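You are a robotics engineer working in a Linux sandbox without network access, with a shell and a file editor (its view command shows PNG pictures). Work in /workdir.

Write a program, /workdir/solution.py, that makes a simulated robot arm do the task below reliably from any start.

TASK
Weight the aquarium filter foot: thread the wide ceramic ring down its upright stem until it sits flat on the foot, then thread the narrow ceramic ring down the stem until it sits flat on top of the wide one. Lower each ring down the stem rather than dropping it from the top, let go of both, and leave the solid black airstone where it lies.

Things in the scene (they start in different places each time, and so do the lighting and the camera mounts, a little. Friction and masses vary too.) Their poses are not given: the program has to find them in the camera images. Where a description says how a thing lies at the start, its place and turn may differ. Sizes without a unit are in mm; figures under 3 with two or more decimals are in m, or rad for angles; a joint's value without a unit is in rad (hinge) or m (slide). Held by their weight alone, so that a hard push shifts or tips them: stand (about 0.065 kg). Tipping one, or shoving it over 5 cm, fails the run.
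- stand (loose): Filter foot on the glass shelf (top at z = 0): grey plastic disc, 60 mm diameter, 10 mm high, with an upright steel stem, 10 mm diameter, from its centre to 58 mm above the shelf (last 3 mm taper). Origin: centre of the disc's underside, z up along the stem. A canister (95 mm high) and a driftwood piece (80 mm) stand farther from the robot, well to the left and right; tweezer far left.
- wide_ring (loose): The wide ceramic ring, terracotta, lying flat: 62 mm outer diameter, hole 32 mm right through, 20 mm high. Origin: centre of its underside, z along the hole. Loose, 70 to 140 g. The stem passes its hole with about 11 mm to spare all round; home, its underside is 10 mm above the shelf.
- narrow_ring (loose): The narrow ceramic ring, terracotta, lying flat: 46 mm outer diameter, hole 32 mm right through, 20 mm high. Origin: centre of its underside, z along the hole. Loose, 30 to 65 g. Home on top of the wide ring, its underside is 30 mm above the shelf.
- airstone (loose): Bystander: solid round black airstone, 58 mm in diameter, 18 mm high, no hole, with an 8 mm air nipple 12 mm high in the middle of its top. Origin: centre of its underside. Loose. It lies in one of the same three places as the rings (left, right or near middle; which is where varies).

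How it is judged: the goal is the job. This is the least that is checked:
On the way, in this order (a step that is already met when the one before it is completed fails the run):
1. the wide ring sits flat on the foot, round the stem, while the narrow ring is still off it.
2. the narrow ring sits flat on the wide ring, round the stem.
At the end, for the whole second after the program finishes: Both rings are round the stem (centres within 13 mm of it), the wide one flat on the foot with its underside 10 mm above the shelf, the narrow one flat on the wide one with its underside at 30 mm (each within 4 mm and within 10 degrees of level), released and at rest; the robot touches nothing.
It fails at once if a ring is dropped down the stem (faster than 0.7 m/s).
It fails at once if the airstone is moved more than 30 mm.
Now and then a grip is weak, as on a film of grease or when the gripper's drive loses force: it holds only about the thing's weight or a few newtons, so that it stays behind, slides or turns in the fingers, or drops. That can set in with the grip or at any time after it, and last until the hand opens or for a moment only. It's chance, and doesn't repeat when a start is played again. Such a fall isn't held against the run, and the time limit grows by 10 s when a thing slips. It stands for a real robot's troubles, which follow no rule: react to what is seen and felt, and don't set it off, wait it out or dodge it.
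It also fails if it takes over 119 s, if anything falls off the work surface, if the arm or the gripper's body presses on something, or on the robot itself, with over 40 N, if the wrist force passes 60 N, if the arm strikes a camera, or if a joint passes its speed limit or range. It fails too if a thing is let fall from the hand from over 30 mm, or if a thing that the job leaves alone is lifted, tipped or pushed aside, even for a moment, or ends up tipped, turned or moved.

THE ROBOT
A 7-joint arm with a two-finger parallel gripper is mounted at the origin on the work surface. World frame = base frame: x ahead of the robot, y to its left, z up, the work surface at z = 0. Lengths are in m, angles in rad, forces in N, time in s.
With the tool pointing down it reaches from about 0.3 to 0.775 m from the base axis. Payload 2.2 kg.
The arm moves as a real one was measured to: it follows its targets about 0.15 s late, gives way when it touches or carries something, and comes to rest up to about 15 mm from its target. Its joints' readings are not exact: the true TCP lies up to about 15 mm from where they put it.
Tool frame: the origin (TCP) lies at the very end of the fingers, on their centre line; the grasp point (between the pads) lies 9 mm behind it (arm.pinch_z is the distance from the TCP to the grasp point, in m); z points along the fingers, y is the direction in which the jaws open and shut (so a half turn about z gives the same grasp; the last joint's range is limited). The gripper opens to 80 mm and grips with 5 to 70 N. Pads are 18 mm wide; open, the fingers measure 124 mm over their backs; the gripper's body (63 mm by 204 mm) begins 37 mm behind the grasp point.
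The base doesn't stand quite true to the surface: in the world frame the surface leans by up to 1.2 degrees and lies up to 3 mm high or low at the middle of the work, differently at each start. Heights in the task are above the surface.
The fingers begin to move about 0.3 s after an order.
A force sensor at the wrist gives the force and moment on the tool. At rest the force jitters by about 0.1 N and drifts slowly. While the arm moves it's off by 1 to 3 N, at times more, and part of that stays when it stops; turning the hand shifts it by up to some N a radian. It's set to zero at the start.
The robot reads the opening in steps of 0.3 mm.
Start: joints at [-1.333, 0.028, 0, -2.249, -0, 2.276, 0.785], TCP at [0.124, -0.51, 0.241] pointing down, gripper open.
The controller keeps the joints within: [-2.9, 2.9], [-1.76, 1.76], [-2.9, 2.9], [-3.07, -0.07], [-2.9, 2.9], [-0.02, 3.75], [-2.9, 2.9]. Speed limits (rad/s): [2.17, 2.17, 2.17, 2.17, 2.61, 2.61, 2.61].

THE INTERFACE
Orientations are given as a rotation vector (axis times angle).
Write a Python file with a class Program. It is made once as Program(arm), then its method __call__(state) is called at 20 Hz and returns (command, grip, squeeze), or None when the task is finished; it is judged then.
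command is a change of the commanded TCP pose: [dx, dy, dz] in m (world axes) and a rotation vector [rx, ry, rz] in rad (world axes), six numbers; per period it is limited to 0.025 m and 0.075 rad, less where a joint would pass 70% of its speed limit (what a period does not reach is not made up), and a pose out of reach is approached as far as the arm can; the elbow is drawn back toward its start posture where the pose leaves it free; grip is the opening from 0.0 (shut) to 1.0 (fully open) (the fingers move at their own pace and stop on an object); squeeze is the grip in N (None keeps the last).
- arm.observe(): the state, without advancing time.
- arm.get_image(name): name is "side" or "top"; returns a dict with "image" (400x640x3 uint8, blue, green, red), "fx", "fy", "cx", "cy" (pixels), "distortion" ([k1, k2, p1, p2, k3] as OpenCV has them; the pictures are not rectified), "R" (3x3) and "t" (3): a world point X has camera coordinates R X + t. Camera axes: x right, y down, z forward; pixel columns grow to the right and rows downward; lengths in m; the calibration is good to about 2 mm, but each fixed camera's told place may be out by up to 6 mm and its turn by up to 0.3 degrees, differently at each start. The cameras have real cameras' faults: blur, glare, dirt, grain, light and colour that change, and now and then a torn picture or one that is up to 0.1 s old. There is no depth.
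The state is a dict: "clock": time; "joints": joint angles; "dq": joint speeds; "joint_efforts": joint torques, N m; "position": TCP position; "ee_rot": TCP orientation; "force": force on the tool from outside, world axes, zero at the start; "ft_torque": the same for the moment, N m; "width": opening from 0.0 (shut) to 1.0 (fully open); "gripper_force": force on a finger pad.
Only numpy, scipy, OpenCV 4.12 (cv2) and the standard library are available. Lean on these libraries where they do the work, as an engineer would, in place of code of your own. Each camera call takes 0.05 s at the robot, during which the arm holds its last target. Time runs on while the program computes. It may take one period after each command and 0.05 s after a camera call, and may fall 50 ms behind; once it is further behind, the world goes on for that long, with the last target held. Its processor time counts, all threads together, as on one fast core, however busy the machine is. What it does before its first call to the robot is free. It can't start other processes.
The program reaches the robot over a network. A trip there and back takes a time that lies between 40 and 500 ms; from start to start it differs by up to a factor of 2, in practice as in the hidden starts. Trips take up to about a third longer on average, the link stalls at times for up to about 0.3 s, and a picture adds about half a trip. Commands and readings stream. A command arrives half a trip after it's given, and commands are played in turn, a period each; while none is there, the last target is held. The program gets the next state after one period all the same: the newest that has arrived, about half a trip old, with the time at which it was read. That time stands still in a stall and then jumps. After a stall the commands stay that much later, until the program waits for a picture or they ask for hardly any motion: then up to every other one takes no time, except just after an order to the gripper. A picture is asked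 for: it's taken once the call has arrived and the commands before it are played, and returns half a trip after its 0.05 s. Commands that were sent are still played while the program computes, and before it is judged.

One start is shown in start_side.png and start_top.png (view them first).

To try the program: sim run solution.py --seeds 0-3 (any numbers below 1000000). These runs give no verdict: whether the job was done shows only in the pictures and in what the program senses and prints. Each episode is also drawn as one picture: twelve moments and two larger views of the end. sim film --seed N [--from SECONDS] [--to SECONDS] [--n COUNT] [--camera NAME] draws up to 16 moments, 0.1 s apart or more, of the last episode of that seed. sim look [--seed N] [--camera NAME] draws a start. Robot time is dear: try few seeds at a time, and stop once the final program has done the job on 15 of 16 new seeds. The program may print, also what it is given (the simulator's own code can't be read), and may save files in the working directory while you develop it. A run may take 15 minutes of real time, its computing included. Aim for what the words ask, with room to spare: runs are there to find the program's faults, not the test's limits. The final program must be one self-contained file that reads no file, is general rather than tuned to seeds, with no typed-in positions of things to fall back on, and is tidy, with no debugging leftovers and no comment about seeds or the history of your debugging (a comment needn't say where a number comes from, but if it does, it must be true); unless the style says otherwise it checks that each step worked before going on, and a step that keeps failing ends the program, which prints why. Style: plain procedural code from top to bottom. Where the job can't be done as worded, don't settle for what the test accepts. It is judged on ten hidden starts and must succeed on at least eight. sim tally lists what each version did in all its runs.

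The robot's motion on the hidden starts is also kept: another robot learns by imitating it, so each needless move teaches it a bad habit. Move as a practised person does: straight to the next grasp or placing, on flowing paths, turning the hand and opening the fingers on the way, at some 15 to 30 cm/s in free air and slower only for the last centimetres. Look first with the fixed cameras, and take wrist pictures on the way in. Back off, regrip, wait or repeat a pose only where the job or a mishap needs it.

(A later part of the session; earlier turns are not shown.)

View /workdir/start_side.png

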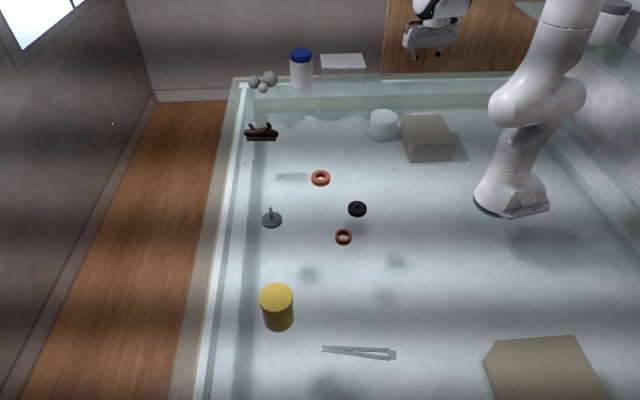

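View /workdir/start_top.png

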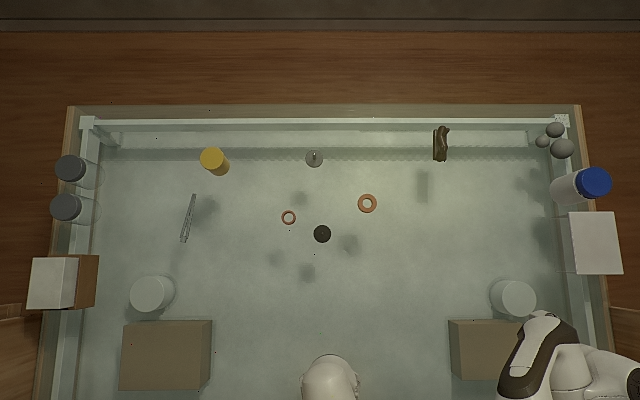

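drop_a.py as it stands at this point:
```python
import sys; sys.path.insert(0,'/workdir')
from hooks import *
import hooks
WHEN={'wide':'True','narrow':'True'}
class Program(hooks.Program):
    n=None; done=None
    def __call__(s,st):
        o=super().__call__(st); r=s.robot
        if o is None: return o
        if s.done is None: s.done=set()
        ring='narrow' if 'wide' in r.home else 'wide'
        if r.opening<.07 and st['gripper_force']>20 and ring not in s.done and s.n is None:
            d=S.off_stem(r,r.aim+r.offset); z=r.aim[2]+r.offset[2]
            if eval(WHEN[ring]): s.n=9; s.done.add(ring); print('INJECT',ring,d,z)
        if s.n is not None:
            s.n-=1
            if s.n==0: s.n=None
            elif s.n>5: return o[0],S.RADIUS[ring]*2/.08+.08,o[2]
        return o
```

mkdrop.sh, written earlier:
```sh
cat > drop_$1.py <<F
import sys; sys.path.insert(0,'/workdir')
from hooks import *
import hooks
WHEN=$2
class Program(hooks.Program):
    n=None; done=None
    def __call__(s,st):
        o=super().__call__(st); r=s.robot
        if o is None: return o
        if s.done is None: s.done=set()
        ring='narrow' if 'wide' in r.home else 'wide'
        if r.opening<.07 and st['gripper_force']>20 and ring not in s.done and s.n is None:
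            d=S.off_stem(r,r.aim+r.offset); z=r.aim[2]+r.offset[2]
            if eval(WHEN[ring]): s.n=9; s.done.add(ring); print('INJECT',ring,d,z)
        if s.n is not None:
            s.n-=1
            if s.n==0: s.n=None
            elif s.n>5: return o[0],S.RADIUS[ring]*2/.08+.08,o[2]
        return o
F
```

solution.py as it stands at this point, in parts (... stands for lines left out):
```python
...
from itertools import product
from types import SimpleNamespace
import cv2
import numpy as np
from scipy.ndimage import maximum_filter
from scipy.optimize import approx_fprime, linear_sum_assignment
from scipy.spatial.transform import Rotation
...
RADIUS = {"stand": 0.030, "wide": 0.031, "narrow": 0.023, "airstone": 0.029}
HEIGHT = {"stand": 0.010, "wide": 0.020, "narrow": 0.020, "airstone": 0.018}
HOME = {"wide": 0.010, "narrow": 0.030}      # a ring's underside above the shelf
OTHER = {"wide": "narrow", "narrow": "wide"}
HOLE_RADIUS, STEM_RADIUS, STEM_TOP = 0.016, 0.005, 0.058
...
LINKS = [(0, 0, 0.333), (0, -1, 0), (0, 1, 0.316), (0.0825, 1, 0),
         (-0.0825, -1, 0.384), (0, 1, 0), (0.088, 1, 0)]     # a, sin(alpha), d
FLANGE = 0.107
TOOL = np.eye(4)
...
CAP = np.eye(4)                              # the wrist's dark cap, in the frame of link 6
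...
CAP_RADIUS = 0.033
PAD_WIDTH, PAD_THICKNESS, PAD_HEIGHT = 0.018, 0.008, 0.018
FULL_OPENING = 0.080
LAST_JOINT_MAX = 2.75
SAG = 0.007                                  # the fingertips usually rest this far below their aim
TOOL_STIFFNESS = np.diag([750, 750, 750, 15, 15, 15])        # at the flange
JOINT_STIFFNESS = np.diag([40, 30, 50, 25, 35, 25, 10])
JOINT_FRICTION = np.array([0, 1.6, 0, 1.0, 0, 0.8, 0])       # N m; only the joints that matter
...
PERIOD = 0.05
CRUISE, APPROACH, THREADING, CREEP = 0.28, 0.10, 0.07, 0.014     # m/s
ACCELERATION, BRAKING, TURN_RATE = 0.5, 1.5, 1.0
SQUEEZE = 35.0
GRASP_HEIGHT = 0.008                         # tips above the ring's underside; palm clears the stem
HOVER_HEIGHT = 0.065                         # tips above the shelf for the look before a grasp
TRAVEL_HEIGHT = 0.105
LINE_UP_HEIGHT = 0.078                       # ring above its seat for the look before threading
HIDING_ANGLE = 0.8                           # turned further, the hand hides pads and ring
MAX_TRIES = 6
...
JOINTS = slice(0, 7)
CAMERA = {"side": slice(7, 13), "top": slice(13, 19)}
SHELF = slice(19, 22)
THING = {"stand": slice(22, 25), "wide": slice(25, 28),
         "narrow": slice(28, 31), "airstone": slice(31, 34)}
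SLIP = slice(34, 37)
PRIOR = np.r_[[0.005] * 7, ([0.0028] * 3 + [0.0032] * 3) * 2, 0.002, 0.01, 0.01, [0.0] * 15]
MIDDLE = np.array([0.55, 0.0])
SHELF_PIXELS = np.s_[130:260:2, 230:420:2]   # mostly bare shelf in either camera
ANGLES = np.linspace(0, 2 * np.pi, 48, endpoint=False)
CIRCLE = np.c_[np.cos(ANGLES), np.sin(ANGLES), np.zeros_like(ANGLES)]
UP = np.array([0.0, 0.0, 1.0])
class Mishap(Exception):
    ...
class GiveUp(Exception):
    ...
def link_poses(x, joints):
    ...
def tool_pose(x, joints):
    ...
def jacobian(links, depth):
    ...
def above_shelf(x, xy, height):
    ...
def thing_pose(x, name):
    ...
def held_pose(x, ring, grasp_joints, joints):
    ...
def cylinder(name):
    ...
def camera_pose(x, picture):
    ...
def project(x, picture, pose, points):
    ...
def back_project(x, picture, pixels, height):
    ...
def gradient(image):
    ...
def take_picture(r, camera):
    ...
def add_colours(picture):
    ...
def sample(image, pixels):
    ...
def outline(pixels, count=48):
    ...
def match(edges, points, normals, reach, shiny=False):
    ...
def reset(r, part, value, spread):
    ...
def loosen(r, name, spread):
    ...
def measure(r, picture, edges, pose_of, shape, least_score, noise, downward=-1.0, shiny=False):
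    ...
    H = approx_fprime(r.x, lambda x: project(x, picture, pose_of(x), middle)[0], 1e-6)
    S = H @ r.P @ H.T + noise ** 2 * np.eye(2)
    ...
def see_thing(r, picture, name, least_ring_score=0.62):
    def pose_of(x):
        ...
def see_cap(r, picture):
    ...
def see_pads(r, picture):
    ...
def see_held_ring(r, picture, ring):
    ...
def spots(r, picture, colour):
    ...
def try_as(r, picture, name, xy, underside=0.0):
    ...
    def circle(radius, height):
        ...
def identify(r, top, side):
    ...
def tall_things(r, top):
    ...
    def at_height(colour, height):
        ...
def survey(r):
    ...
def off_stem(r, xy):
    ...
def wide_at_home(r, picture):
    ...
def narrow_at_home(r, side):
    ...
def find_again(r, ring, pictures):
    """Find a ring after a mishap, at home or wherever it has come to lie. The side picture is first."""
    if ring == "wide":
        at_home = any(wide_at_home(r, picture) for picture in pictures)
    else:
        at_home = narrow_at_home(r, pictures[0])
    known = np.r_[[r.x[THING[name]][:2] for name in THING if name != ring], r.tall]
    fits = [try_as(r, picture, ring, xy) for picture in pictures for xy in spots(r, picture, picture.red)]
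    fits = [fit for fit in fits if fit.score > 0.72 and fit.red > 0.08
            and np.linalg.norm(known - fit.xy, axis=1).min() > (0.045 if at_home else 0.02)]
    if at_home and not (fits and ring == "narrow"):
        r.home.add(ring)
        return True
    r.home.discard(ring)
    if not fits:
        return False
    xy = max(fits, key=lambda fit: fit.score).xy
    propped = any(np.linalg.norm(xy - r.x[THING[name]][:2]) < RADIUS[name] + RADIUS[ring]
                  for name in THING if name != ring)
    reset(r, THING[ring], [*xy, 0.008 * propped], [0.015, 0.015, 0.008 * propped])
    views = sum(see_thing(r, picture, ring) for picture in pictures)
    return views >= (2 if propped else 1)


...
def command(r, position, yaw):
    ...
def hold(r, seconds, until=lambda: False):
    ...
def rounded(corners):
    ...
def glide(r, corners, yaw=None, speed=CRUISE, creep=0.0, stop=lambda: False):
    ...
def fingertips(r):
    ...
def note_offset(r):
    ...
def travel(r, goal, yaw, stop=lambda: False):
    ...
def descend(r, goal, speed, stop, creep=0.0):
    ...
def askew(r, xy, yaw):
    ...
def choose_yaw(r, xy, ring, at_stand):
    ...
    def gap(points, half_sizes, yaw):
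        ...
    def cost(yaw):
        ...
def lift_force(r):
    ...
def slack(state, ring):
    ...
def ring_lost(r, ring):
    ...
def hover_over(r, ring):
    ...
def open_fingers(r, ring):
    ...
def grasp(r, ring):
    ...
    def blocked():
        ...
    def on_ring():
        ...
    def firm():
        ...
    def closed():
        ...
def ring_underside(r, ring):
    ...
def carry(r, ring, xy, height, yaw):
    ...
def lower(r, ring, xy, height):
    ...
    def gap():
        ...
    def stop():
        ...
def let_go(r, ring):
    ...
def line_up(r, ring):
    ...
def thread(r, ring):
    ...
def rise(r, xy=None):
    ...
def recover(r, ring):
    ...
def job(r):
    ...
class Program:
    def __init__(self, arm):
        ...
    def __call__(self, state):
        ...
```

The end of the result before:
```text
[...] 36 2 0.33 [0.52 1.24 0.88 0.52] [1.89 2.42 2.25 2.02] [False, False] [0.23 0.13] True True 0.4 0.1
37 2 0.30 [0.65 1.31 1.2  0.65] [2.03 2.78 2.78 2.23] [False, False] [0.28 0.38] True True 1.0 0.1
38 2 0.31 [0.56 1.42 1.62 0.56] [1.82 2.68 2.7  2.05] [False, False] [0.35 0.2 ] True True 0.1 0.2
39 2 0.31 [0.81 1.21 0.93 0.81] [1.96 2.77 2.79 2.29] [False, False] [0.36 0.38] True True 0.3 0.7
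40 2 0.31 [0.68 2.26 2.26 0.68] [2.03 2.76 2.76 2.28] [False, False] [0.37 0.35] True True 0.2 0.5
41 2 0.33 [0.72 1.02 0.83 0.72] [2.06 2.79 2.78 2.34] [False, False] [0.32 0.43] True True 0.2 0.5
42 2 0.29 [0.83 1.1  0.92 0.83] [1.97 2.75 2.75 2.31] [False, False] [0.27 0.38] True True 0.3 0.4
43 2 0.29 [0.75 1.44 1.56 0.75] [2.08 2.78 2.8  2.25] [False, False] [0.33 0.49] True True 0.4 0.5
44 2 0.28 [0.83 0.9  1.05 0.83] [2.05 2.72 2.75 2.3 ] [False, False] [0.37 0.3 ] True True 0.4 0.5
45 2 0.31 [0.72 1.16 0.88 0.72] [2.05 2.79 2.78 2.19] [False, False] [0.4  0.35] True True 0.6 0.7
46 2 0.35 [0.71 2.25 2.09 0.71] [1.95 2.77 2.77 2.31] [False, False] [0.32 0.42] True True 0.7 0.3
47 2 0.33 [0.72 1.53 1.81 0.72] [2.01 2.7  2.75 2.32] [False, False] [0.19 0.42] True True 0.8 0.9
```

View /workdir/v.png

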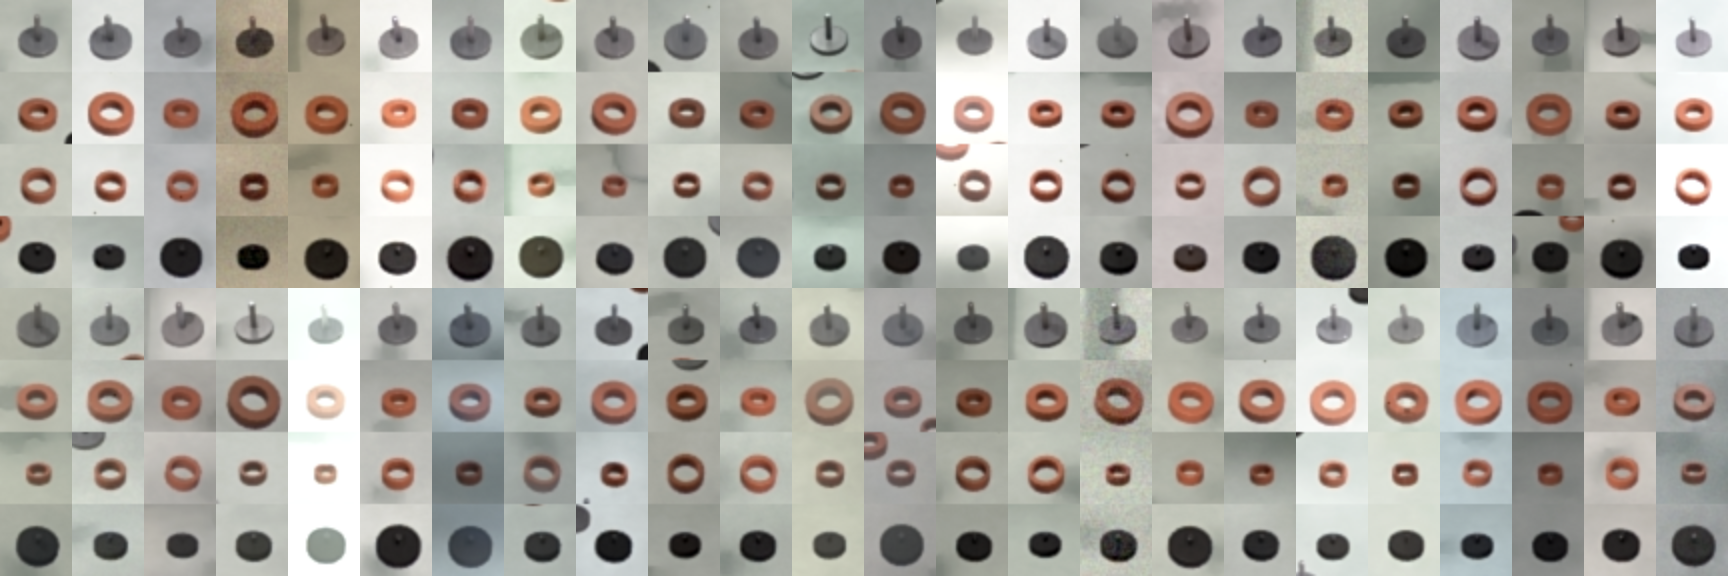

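```bash
cd /workdir; sh mkdrop.sh a "{'wide':'z>.012','narrow':'z>.07'}"; sh mkdrop.sh b "{'wide':'d<.13 and z>.05','narrow':'d<.005 and z<.085 and r.aim[2]<L[\"log\"][-2][1][2]'}"; sh mkdrop.sh c "{'wide':'d<.005 and z<.06 and r.aim[2]<L[\"log\"][-2][1][2]','narrow':'d<.16 and z>.05'}"
(sim run drop_a.py --seeds 19; sim run drop_b.py --seeds 2;  sim run drop_c.py --seeds 28) | grep -v 'side cap\|pads'
```

```text
seed 19: ran (36.95 s, 0.54 s of it while the program computed)
  peaks (forces smoothed over 0.04 s; joint_speed as a share of its limit): {'wrist_N': 7.23, 'joint_speed': 0.58}
  printed:
      5.6 top cap: ok [-0.  -0.8] 0.89
      6.0 side thing:wide ok [-0.1 -0.1] 0.90
     hover err [ 2.   5.  -5.1] kin [-3.4  1.3 -4.2] dq [ 0.3  7.   2.6 -1.2  3.8 -1.   0.1]
     7.6 grasped wide tips-ring [1.3 0.4 8.7] w 61.1 F [-1.  -0.6  2.7] yaw -78
    INJECT wide 0.25969795120048855 0.01222219371005653
    the wide ring slipped out of the fingers
      10.1 side thing:wide ok [ 0.  -0.1] 0.89
      11.6 side thing:wide ok [-0. -0.] 0.89
     hover err [-1.2 -2.1 -0.3] kin [-3.5  1.2 -4.6] dq [ 0.   7.3  3.4 -1.   4.5 -1.3  0.1]
     13.2 grasped wide tips-ring [1.3 0.9 9.4] w 60.7 F [-0.3  0.1  0.8] yaw -79
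      15.8 side thing:stand ok [-0.1 -0.3] 0.78
      15.8 side held_ring: ok [-0.3  0.7] 0.90
     over stem [ 1.4  1.3 28. ] slip [-0.1 -0.1  1.7]
     17.9 seated [-0.7  0.3 -0.7] F [-0.8 -0.1  2.7]
      20.9 side thing:narrow ok [-0.1 -0. ] 0.90
      20.9 side thing:wide ok [0.  1.3] 0.86
     hover err [-1.7  0.9  1.8] kin [-3.2  2.6 -5. ] dq [ 0.8  8.2  3.5 -2.2  4.1  0.7  0.3]
     22.7 grasped narrow tips-ring [1.5 0.  7.7] w 45.2 F [-0.1 -0.   0.6] yaw -79
    INJECT narrow 0.1895120016089823 0.07307667982120791
    the narrow ring slipped out of the fingers
      25.7 side thing:narrow ok [ 0.  -0.1] 0.89
      27.4 side thing:narrow ok [-0. -0.] 0.90
      27.4 side thing:wide ok [0.  1.3] 0.86
     hover err [-1.7  2.4 -0.5] kin [-3.   2.6 -5. ] dq [ 1.   8.1  3.4 -1.8  4.3  0.8  0.5]
     29.2 grasped narrow tips-ring [ 1.7 -0.4  8.3] w 44.8 F [-0.1 -0.   0.5] yaw -79
      31.6 side thing:stand ok [ 0.  -0.1] 0.88
      31.6 side held_ring: ok [-0.3  0.3] 0.90
     over stem [ 0.7 -1.6 47.8] slip [-0.  -0.1  0.5]
     33.6 seated [-0.3 -0.2  1.4] F [-0.6  0.2  1.7]
    both rings are on the stem
seed 19 drawn, picture: /workdir/pics/film_63_19.png
1 run
seed 2: ran (35.35 s, 0.42 s of it while the program computed)
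  peaks (forces smoothed over 0.04 s; joint_speed as a share of its limit): {'wrist_N': 13.45, 'joint_speed': 0.52}
  printed:
      4.8 top cap: ok [-1.4 -2.3] 0.90
      5.5 side thing:wide ok [-0.   0.1] 0.89
     hover err [ 4.1  4.2 -1.5] kin [ 1.2  2.9 -1.1] dq [2.7 3.3 2.8 1.1 0.3 0.3 0.2]
     7.3 grasped wide tips-ring [ 1.8 -0.9  8.7] w 61.4 F [-0.8  0.1  2.7] yaw -78
    INJECT wide 0.11777430818547581 0.11906227572478265
    the wide ring slipped out of the fingers
      10.8 side thing:wide ok [ 0.  -0.1] 0.89
      14.3 top cap: ok [0.9 0.1] 0.90
     hover err [ 0.3 -0.5 -1.8] kin [-0.7  2.3 -2.9] dq [1.1 5.1 1.7 0.4 0.3 0.6 0.2]
     16.8 grasped wide tips-ring [ 2.8 -0.4  9.3] w 61.1 F [-0.8  0.2  1.8] yaw 38
      19.3 side thing:stand ok [-0.6  0.1] 0.77
      19.3 side held_ring: ok [0.2 0.8] 0.85
     over stem [ 3.2  0.7 28.4] slip [ 0.  -0.   1.9]
     21.7 seated [ 0.6 -1.6 -1. ] F [-1.3  0.3  3.1]
      25.6 side thing:narrow ok [-0. -0.] 0.90
      25.6 side thing:wide ok [0.  0.7] 0.87
     hover err [-2.  -2.1  1.6] kin [-2.1  2.1 -2.8] dq [ 1.4  5.8  3.1  0.1  0.4 -1.  -0.4]
     27.6 grasped narrow tips-ring [2.6 0.4 7.5] w 45.5 F [-0.4  0.   0.5] yaw 63
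      30.6 side thing:stand ok [-0.3  0.2] 0.82
      30.6 side held_ring: ok [0.  0.9] 0.89
     over stem [ 1.9 -0.5 45.9] slip [ 0.1 -0.   2.2]
    INJECT narrow 0.0010286773037261256 0.08309440507105859
    the narrow ring slipped out of the fingers while it was lowered
    both rings are on the stem
seed 2 drawn, picture: /workdir/pics/film_64_2.png
1 run
seed 28: ran (26.78 s, 0.65 s of it while the program computed)
  peaks (forces smoothed over 0.04 s; joint_speed as a share of its limit): {'wrist_N': 14.86, 'joint_speed': 0.33}
  printed:
      4.9 top cap: ok [-1.3  1.7] 0.89
      5.3 side thing:wide ok [-0.  -0.2] 0.89
     hover err [-2.3  5.3 -6.5] kin [-4.3  3.1 -5.8] dq [ 1.7  7.9  1.9 -4.9  1.2  0.8  0.4]
     6.8 grasped wide tips-ring [ 1.5 -0.   8.1] w 60.4 F [-0.4 -0.2  1. ] yaw -76
      9.1 side thing:stand ok [-0.  -0.1] 0.80
      9.1 side held_ring: ok [0.1 0.4] 0.88
     over stem [ 0.2 -1.2 28.5] slip [-0.1  0.   0.9]
    INJECT wide 0.0004879999865408919 0.05683047637159189
    the wide ring slipped out of the fingers while it was lowered
      12.0 side thing:wide ok [2.2 0.3] 0.83
      15.1 side thing:narrow ok [ 0.1 -0. ] 0.88
      15.1 side thing:wide ok [2.2 0.4] 0.82
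     hover err [ 5.6 -0.5  1. ] kin [-1.5  4.9 -7. ] dq [ 2.2  8.3  3.  -3.9  2.7  1.3  0.9]
     16.9 grasped narrow tips-ring [ 2.3 -1.3  8.3] w 44.5 F [ 0.2 -0.1  0.6] yaw -54
    INJECT narrow 0.15281467000895457 0.140618967777962
    the narrow ring slipped out of the fingers
    giving up: the narrow ring is not lying flat anywhere in view
seed 28 drawn, picture: /workdir/pics/film_65_28.png
1 run
```

```bash
cd /workdir; sim film --seed 28 --from 17.6 --to 21 --n 16; sim tally | tail -5
```

View /workdir/pics/film_65_28.png

View /workdir/pics/film_64_2.png

```text
picture: /workdir/pics/part_0_28.png
version 6, drop_a.py: 2 runs, on seeds 2,19; peak wrist force 7 N, highest fall 3 mm, largest shift of a thing to be left alone 3 mm
version 7, drop_a.py: 1 runs, on seeds 19; peak wrist force 7 N, highest fall 66 mm, largest shift of a thing to be left alone 0 mm
version 8, drop_b.py: 1 runs, on seeds 2; peak wrist force 13 N, highest fall 77 mm, largest shift of a thing to be left alone 0 mm
version 9, drop_c.py: 1 runs, on seeds 28; peak wrist force 15 N, highest fall 92 mm, largest shift of a thing to be left alone 0 mm
The program as it stands hasn't run.
```

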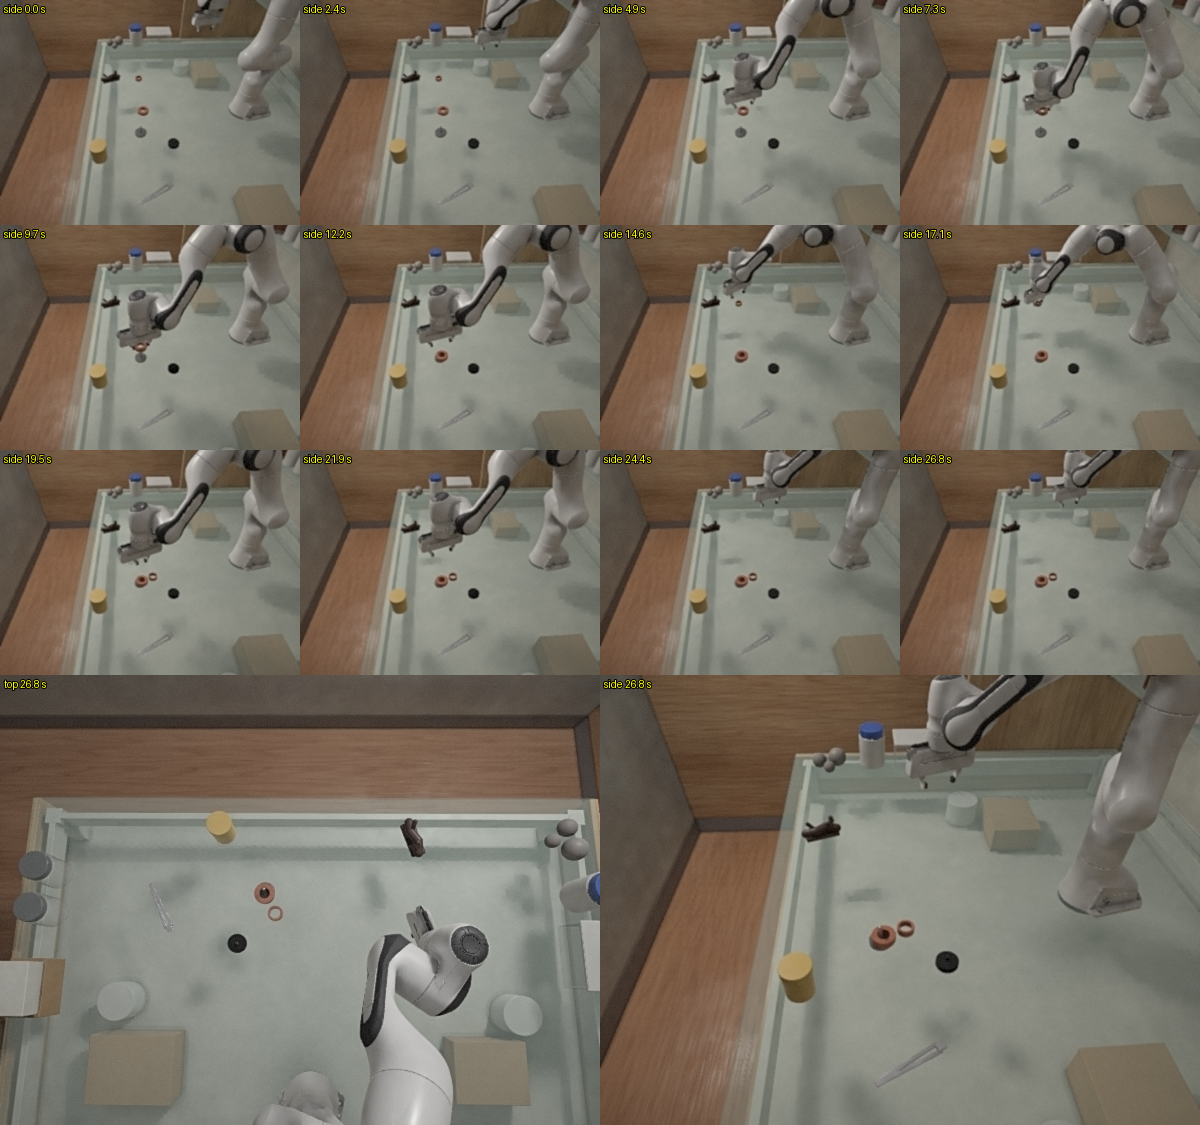

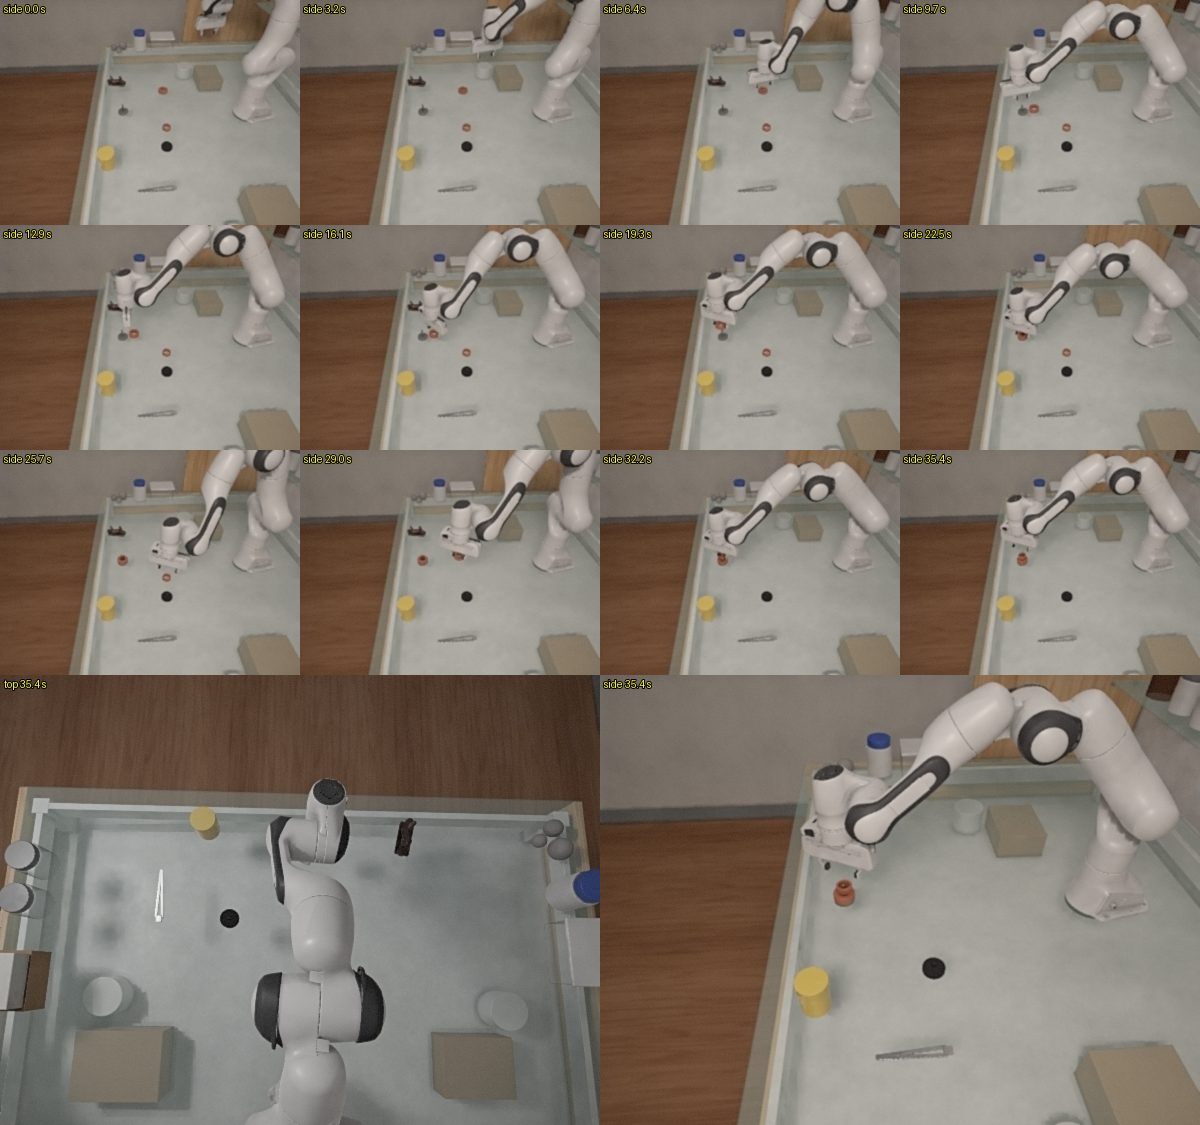

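```bash
cd /workdir; python3 - <<'E'
s=open('solution.py').read()
def rep(a,b):
    global s
    assert s.count(a)>=1,a
    s=s.replace(a,b)
rep('''    fits = [try_as(r, picture, ring, xy) for picture in pictures for xy in spots(r, picture, picture.red)]
''','''    fits = []
    for picture in pictures:
        other = project(r.x, picture, thing_pose(r.x, OTHER[ring]), 1.2 * cylinder(OTHER[ring]))
        red = cv2.fillConvexPoly(picture.red.copy(), cv2.convexHull(other.round().astype(np.int32)), 0)
        fits += [try_as(r, picture, ring, xy) for xy in spots(r, picture, red)]
''')
open('solution.py','w').write(s)
E
sh mkdrop.sh d "{'wide':'d<.085 and z>.05','narrow':'d<.125 and z>.05'}"
(sim run drop_c.py --seeds 28; sim run drop_d.py --seeds 21,30) | grep -v 'side cap\|pads'
```

```text
seed 28: ran (33.58 s, 0.58 s of it while the program computed)
  peaks (forces smoothed over 0.04 s; joint_speed as a share of its limit): {'wrist_N': 14.58, 'joint_speed': 0.37}
  printed:
      4.9 top cap: ok [-1.3  1.7] 0.89
      5.3 side thing:wide ok [-0.  -0.2] 0.89
     hover err [-2.3  5.2 -6.7] kin [-4.4  3.  -5.9] dq [ 1.7  8.1  1.7 -5.   1.1  0.7  0.5]
     6.8 grasped wide tips-ring [ 1.5 -0.1  8.1] w 60.1 F [-0.3 -0.2  1.6] yaw -76
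      9.1 side thing:stand ok [-0.  -0.1] 0.80
      9.1 side held_ring: ok [0.1 0.4] 0.88
     over stem [ 0.2 -1.2 28.5] slip [-0.1  0.   0.9]
    INJECT wide 0.00046775911446654447 0.05700766749388843
    the wide ring slipped out of the fingers while it was lowered
      12.0 side thing:wide ok [2.2 0.3] 0.83
      15.1 side thing:narrow ok [ 0.1 -0. ] 0.89
      15.1 side thing:wide ok [2.2 0.4] 0.82
     hover err [ 5.6 -0.6  1. ] kin [-1.6  4.9 -6.9] dq [ 2.2  8.1  2.9 -4.   2.8  1.2  1. ]
     17.0 grasped narrow tips-ring [ 2.3 -1.3  8.3] w 44.5 F [-0.1 -0.2  0.4] yaw -54
    INJECT narrow 0.15262322474757778 0.14061509463656574
    the narrow ring slipped out of the fingers
      20.7 side thing:narrow ok [ 0.  -0.1] 0.89
      24.1 side thing:narrow ok [-0. -0.] 0.89
      24.1 side thing:wide ok [2.2 0.4] 0.83
     hover err [-2.8  0.9  0.3] kin [-4.6  3.1 -5.4] dq [ 2.2  8.4  3.5 -3.5  2.6  0.3 -0.1]
     26.0 grasped narrow tips-ring [ 2.7 -0.7  8.3] w 45.2 F [-0.1 -0.2 -0.1] yaw 58
      28.1 side thing:stand ok [-0.9  0.5] 0.84
      28.1 side held_ring: ok [0.5 0.4] 0.88
     over stem [ 0.7 -1.9 46.1] slip [-0.1 -0.1  1.1]
     30.2 seated [ 0.5 -0.2 -0.3] F [-0.8 -0.1  1.8]
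    both rings are on the stem
seed 28 drawn, picture: /workdir/pics/film_66_28.png
1 run
seed 21: ran (45.04 s, 0.43 s of it while the program computed)
  peaks (forces smoothed over 0.04 s; joint_speed as a share of its limit): {'wrist_N': 9.08, 'joint_speed': 0.49}
  printed:
      5.1 top cap: ok [-1.7  0.3] 0.87
      5.8 side thing:wide ok [-0. -0.] 0.90
     hover err [-3.8  5.3 -4.7] kin [-3.1  2.4 -3.5] dq [ 1.2  6.   0.7 -3.6 -0.1 -0.2  0.3]
     7.5 grasped wide tips-ring [ 1.5 -0.2  8.6] w 61.7 F [-0.4  0.3  2. ] yaw -82
    INJECT wide 0.07103827772520142 0.11815704403080594
    the wide ring slipped out of the fingers above the stem
      11.7 side thing:wide ok [ 0.  -0.1] 0.91
      14.1 top cap: ok [-0.3 -0. ] 0.88
     hover err [-1.1  0.5 -0.9] kin [-3.3  2.5 -5.7] dq [ 2.4  7.3  0.7 -3.3 -0.4  0.3  0.3]
     16.5 grasped wide tips-ring [ 2.2 -1.2  8.5] w 61.7 F [-0.4  0.   0.5] yaw -40
      19.0 side thing:stand NO [-4.7 -5.7] 0.41
      19.0 side held_ring: ok [-0.5  0.9] 0.90
      19.7 side thing:stand ok [-10.5   0.7] 0.76
      19.7 side held_ring: ok [-0.6  0.1] 0.89
     over stem [-27.3  -1.7  26.9] slip [ 0.1 -0.2  2.3]
     22.4 seated [-0.3 -0.3 -2.1] F [-0.8 -0.2  1.9]
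      26.1 side thing:narrow ok [-0. -0.] 0.90
      26.1 side thing:wide ok [-0.   1.3] 0.88
     hover err [-1.   1.1  1. ] kin [-1.9  1.9 -6.2] dq [ 1.   9.5  0.5 -1.8  2.5  3.7  0.5]
     28.2 grasped narrow tips-ring [ 2.1 -1.1  9.1] w 45.5 F [-0.1 -0.1 -0.2] yaw -74
    INJECT narrow 0.1246724852921794 0.13852166264310745
    the narrow ring slipped out of the fingers
      31.3 side thing:narrow ok [-0.1  0. ] 0.90
      33.8 side thing:narrow ok [-0. -0.] 0.90
      33.8 side thing:wide ok [-0.4  1.4] 0.88
     hover err [-1.5 -0.5  0.1] kin [-2.1  1.4 -6.2] dq [ 0.3  9.6  0.4 -1.7  3.3  3.9  0.9]
     35.9 grasped narrow tips-ring [ 2.  -1.3  9.1] w 44.2 F [-0.1 -0.1 -0.3] yaw -74
      38.7 side thing:stand ok [-0.9  0.6] 0.82
      38.7 side held_ring: ok [-0.4  0.2] 0.88
     over stem [-0.6  0.7 48.9] slip [ 0.  -0.1  0.4]
     41.0 seated [-0.4 -0.7 -0.9] F [-0.6  0.3  2.4]
    both rings are on the stem
seed 30: ran (37.82 s, 0.51 s of it while the program computed)
  peaks (forces smoothed over 0.04 s; joint_speed as a share of its limit): {'wrist_N': 8.35, 'joint_speed': 0.51}
  printed:
      6.0 top cap: ok [2.3 1.5] 0.90
      6.3 side thing:wide ok [0.1 0.2] 0.81
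     hover err [-5.4 -1.6 -5.4] kin [-4.8 -0.7 -5.1] dq [-1.2  6.3  4.  -4.6  5.7 -0.7 -0.4]
     7.9 grasped wide tips-ring [0.9 1.  8.3] w 61.4 F [0.  0.3 0.5] yaw -72
    INJECT wide 0.08272254016078608 0.11918369420435657
    the wide ring slipped out of the fingers
      11.6 side thing:wide ok [ 0.  -0.2] 0.86
      13.3 side thing:wide ok [-0. -0.] 0.87
     hover err [ 1.4  4.1 -1.2] kin [-4.5  3.6 -6.6] dq [-0.   6.9  5.1 -5.5  5.5  0.   0.1]
     14.9 grasped wide tips-ring [ 1.8 -0.6  9.1] w 60.4 F [-0.1  0.   0.4] yaw -72
      17.0 side thing:stand ok [-2.6 -3.6] 0.73
      17.0 side held_ring: ok [-0.2  0.3] 0.87
     over stem [-3.1 15.8 28.2] slip [ 0.  -0.   0.6]
     19.4 seated [-0.2 -0.3 -0.6] F [-0.8 -0.1  2.1]
      22.3 side thing:narrow ok [ 0.1 -0. ] 0.88
      22.3 side thing:wide ok [-0.2  0.9] 0.84
     hover err [-1.9 -1.9  1.8] kin [-3.7  5.  -6.5] dq [ 1.5  7.7  4.9 -5.3  4.9  0.   0.5]
     24.2 grasped narrow tips-ring [1.7 0.3 8.7] w 44.5 F [-0.2 -0.   0.5] yaw -91
    INJECT narrow 0.11241044032688915 0.05086812255783338
    the narrow ring slipped out of the fingers
      26.9 side thing:narrow ok [ 0.  -0.1] 0.87
      28.4 side thing:narrow ok [-0. -0.] 0.87
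      28.4 side thing:wide ok [-0.2  0.9] 0.84
     hover err [-1.5  0.6  0.1] kin [-3.7  4.9 -6.3] dq [ 1.5  7.6  4.8 -5.3  4.8  0.2  0.5]
     30.1 grasped narrow tips-ring [ 1.7 -0.2  8.9] w 44.5 F [-0.2  0.1 -0.1] yaw -95
      32.3 side thing:stand ok [-0.3 -0.5] 0.87
      32.3 side held_ring: ok [-0.  -0.1] 0.90
     over stem [ 0.1  4.7 48.6] slip [ 0.  -0.  -0.3]
     34.4 seated [-0.3 -0.3  1.4] F [-0.8  0.7  1.9]
    both rings are on the stem
seed 21 drawn, picture: /workdir/pics/film_68_21.png
seed 30 drawn, picture: /workdir/pics/film_68_30.png
2 run
```

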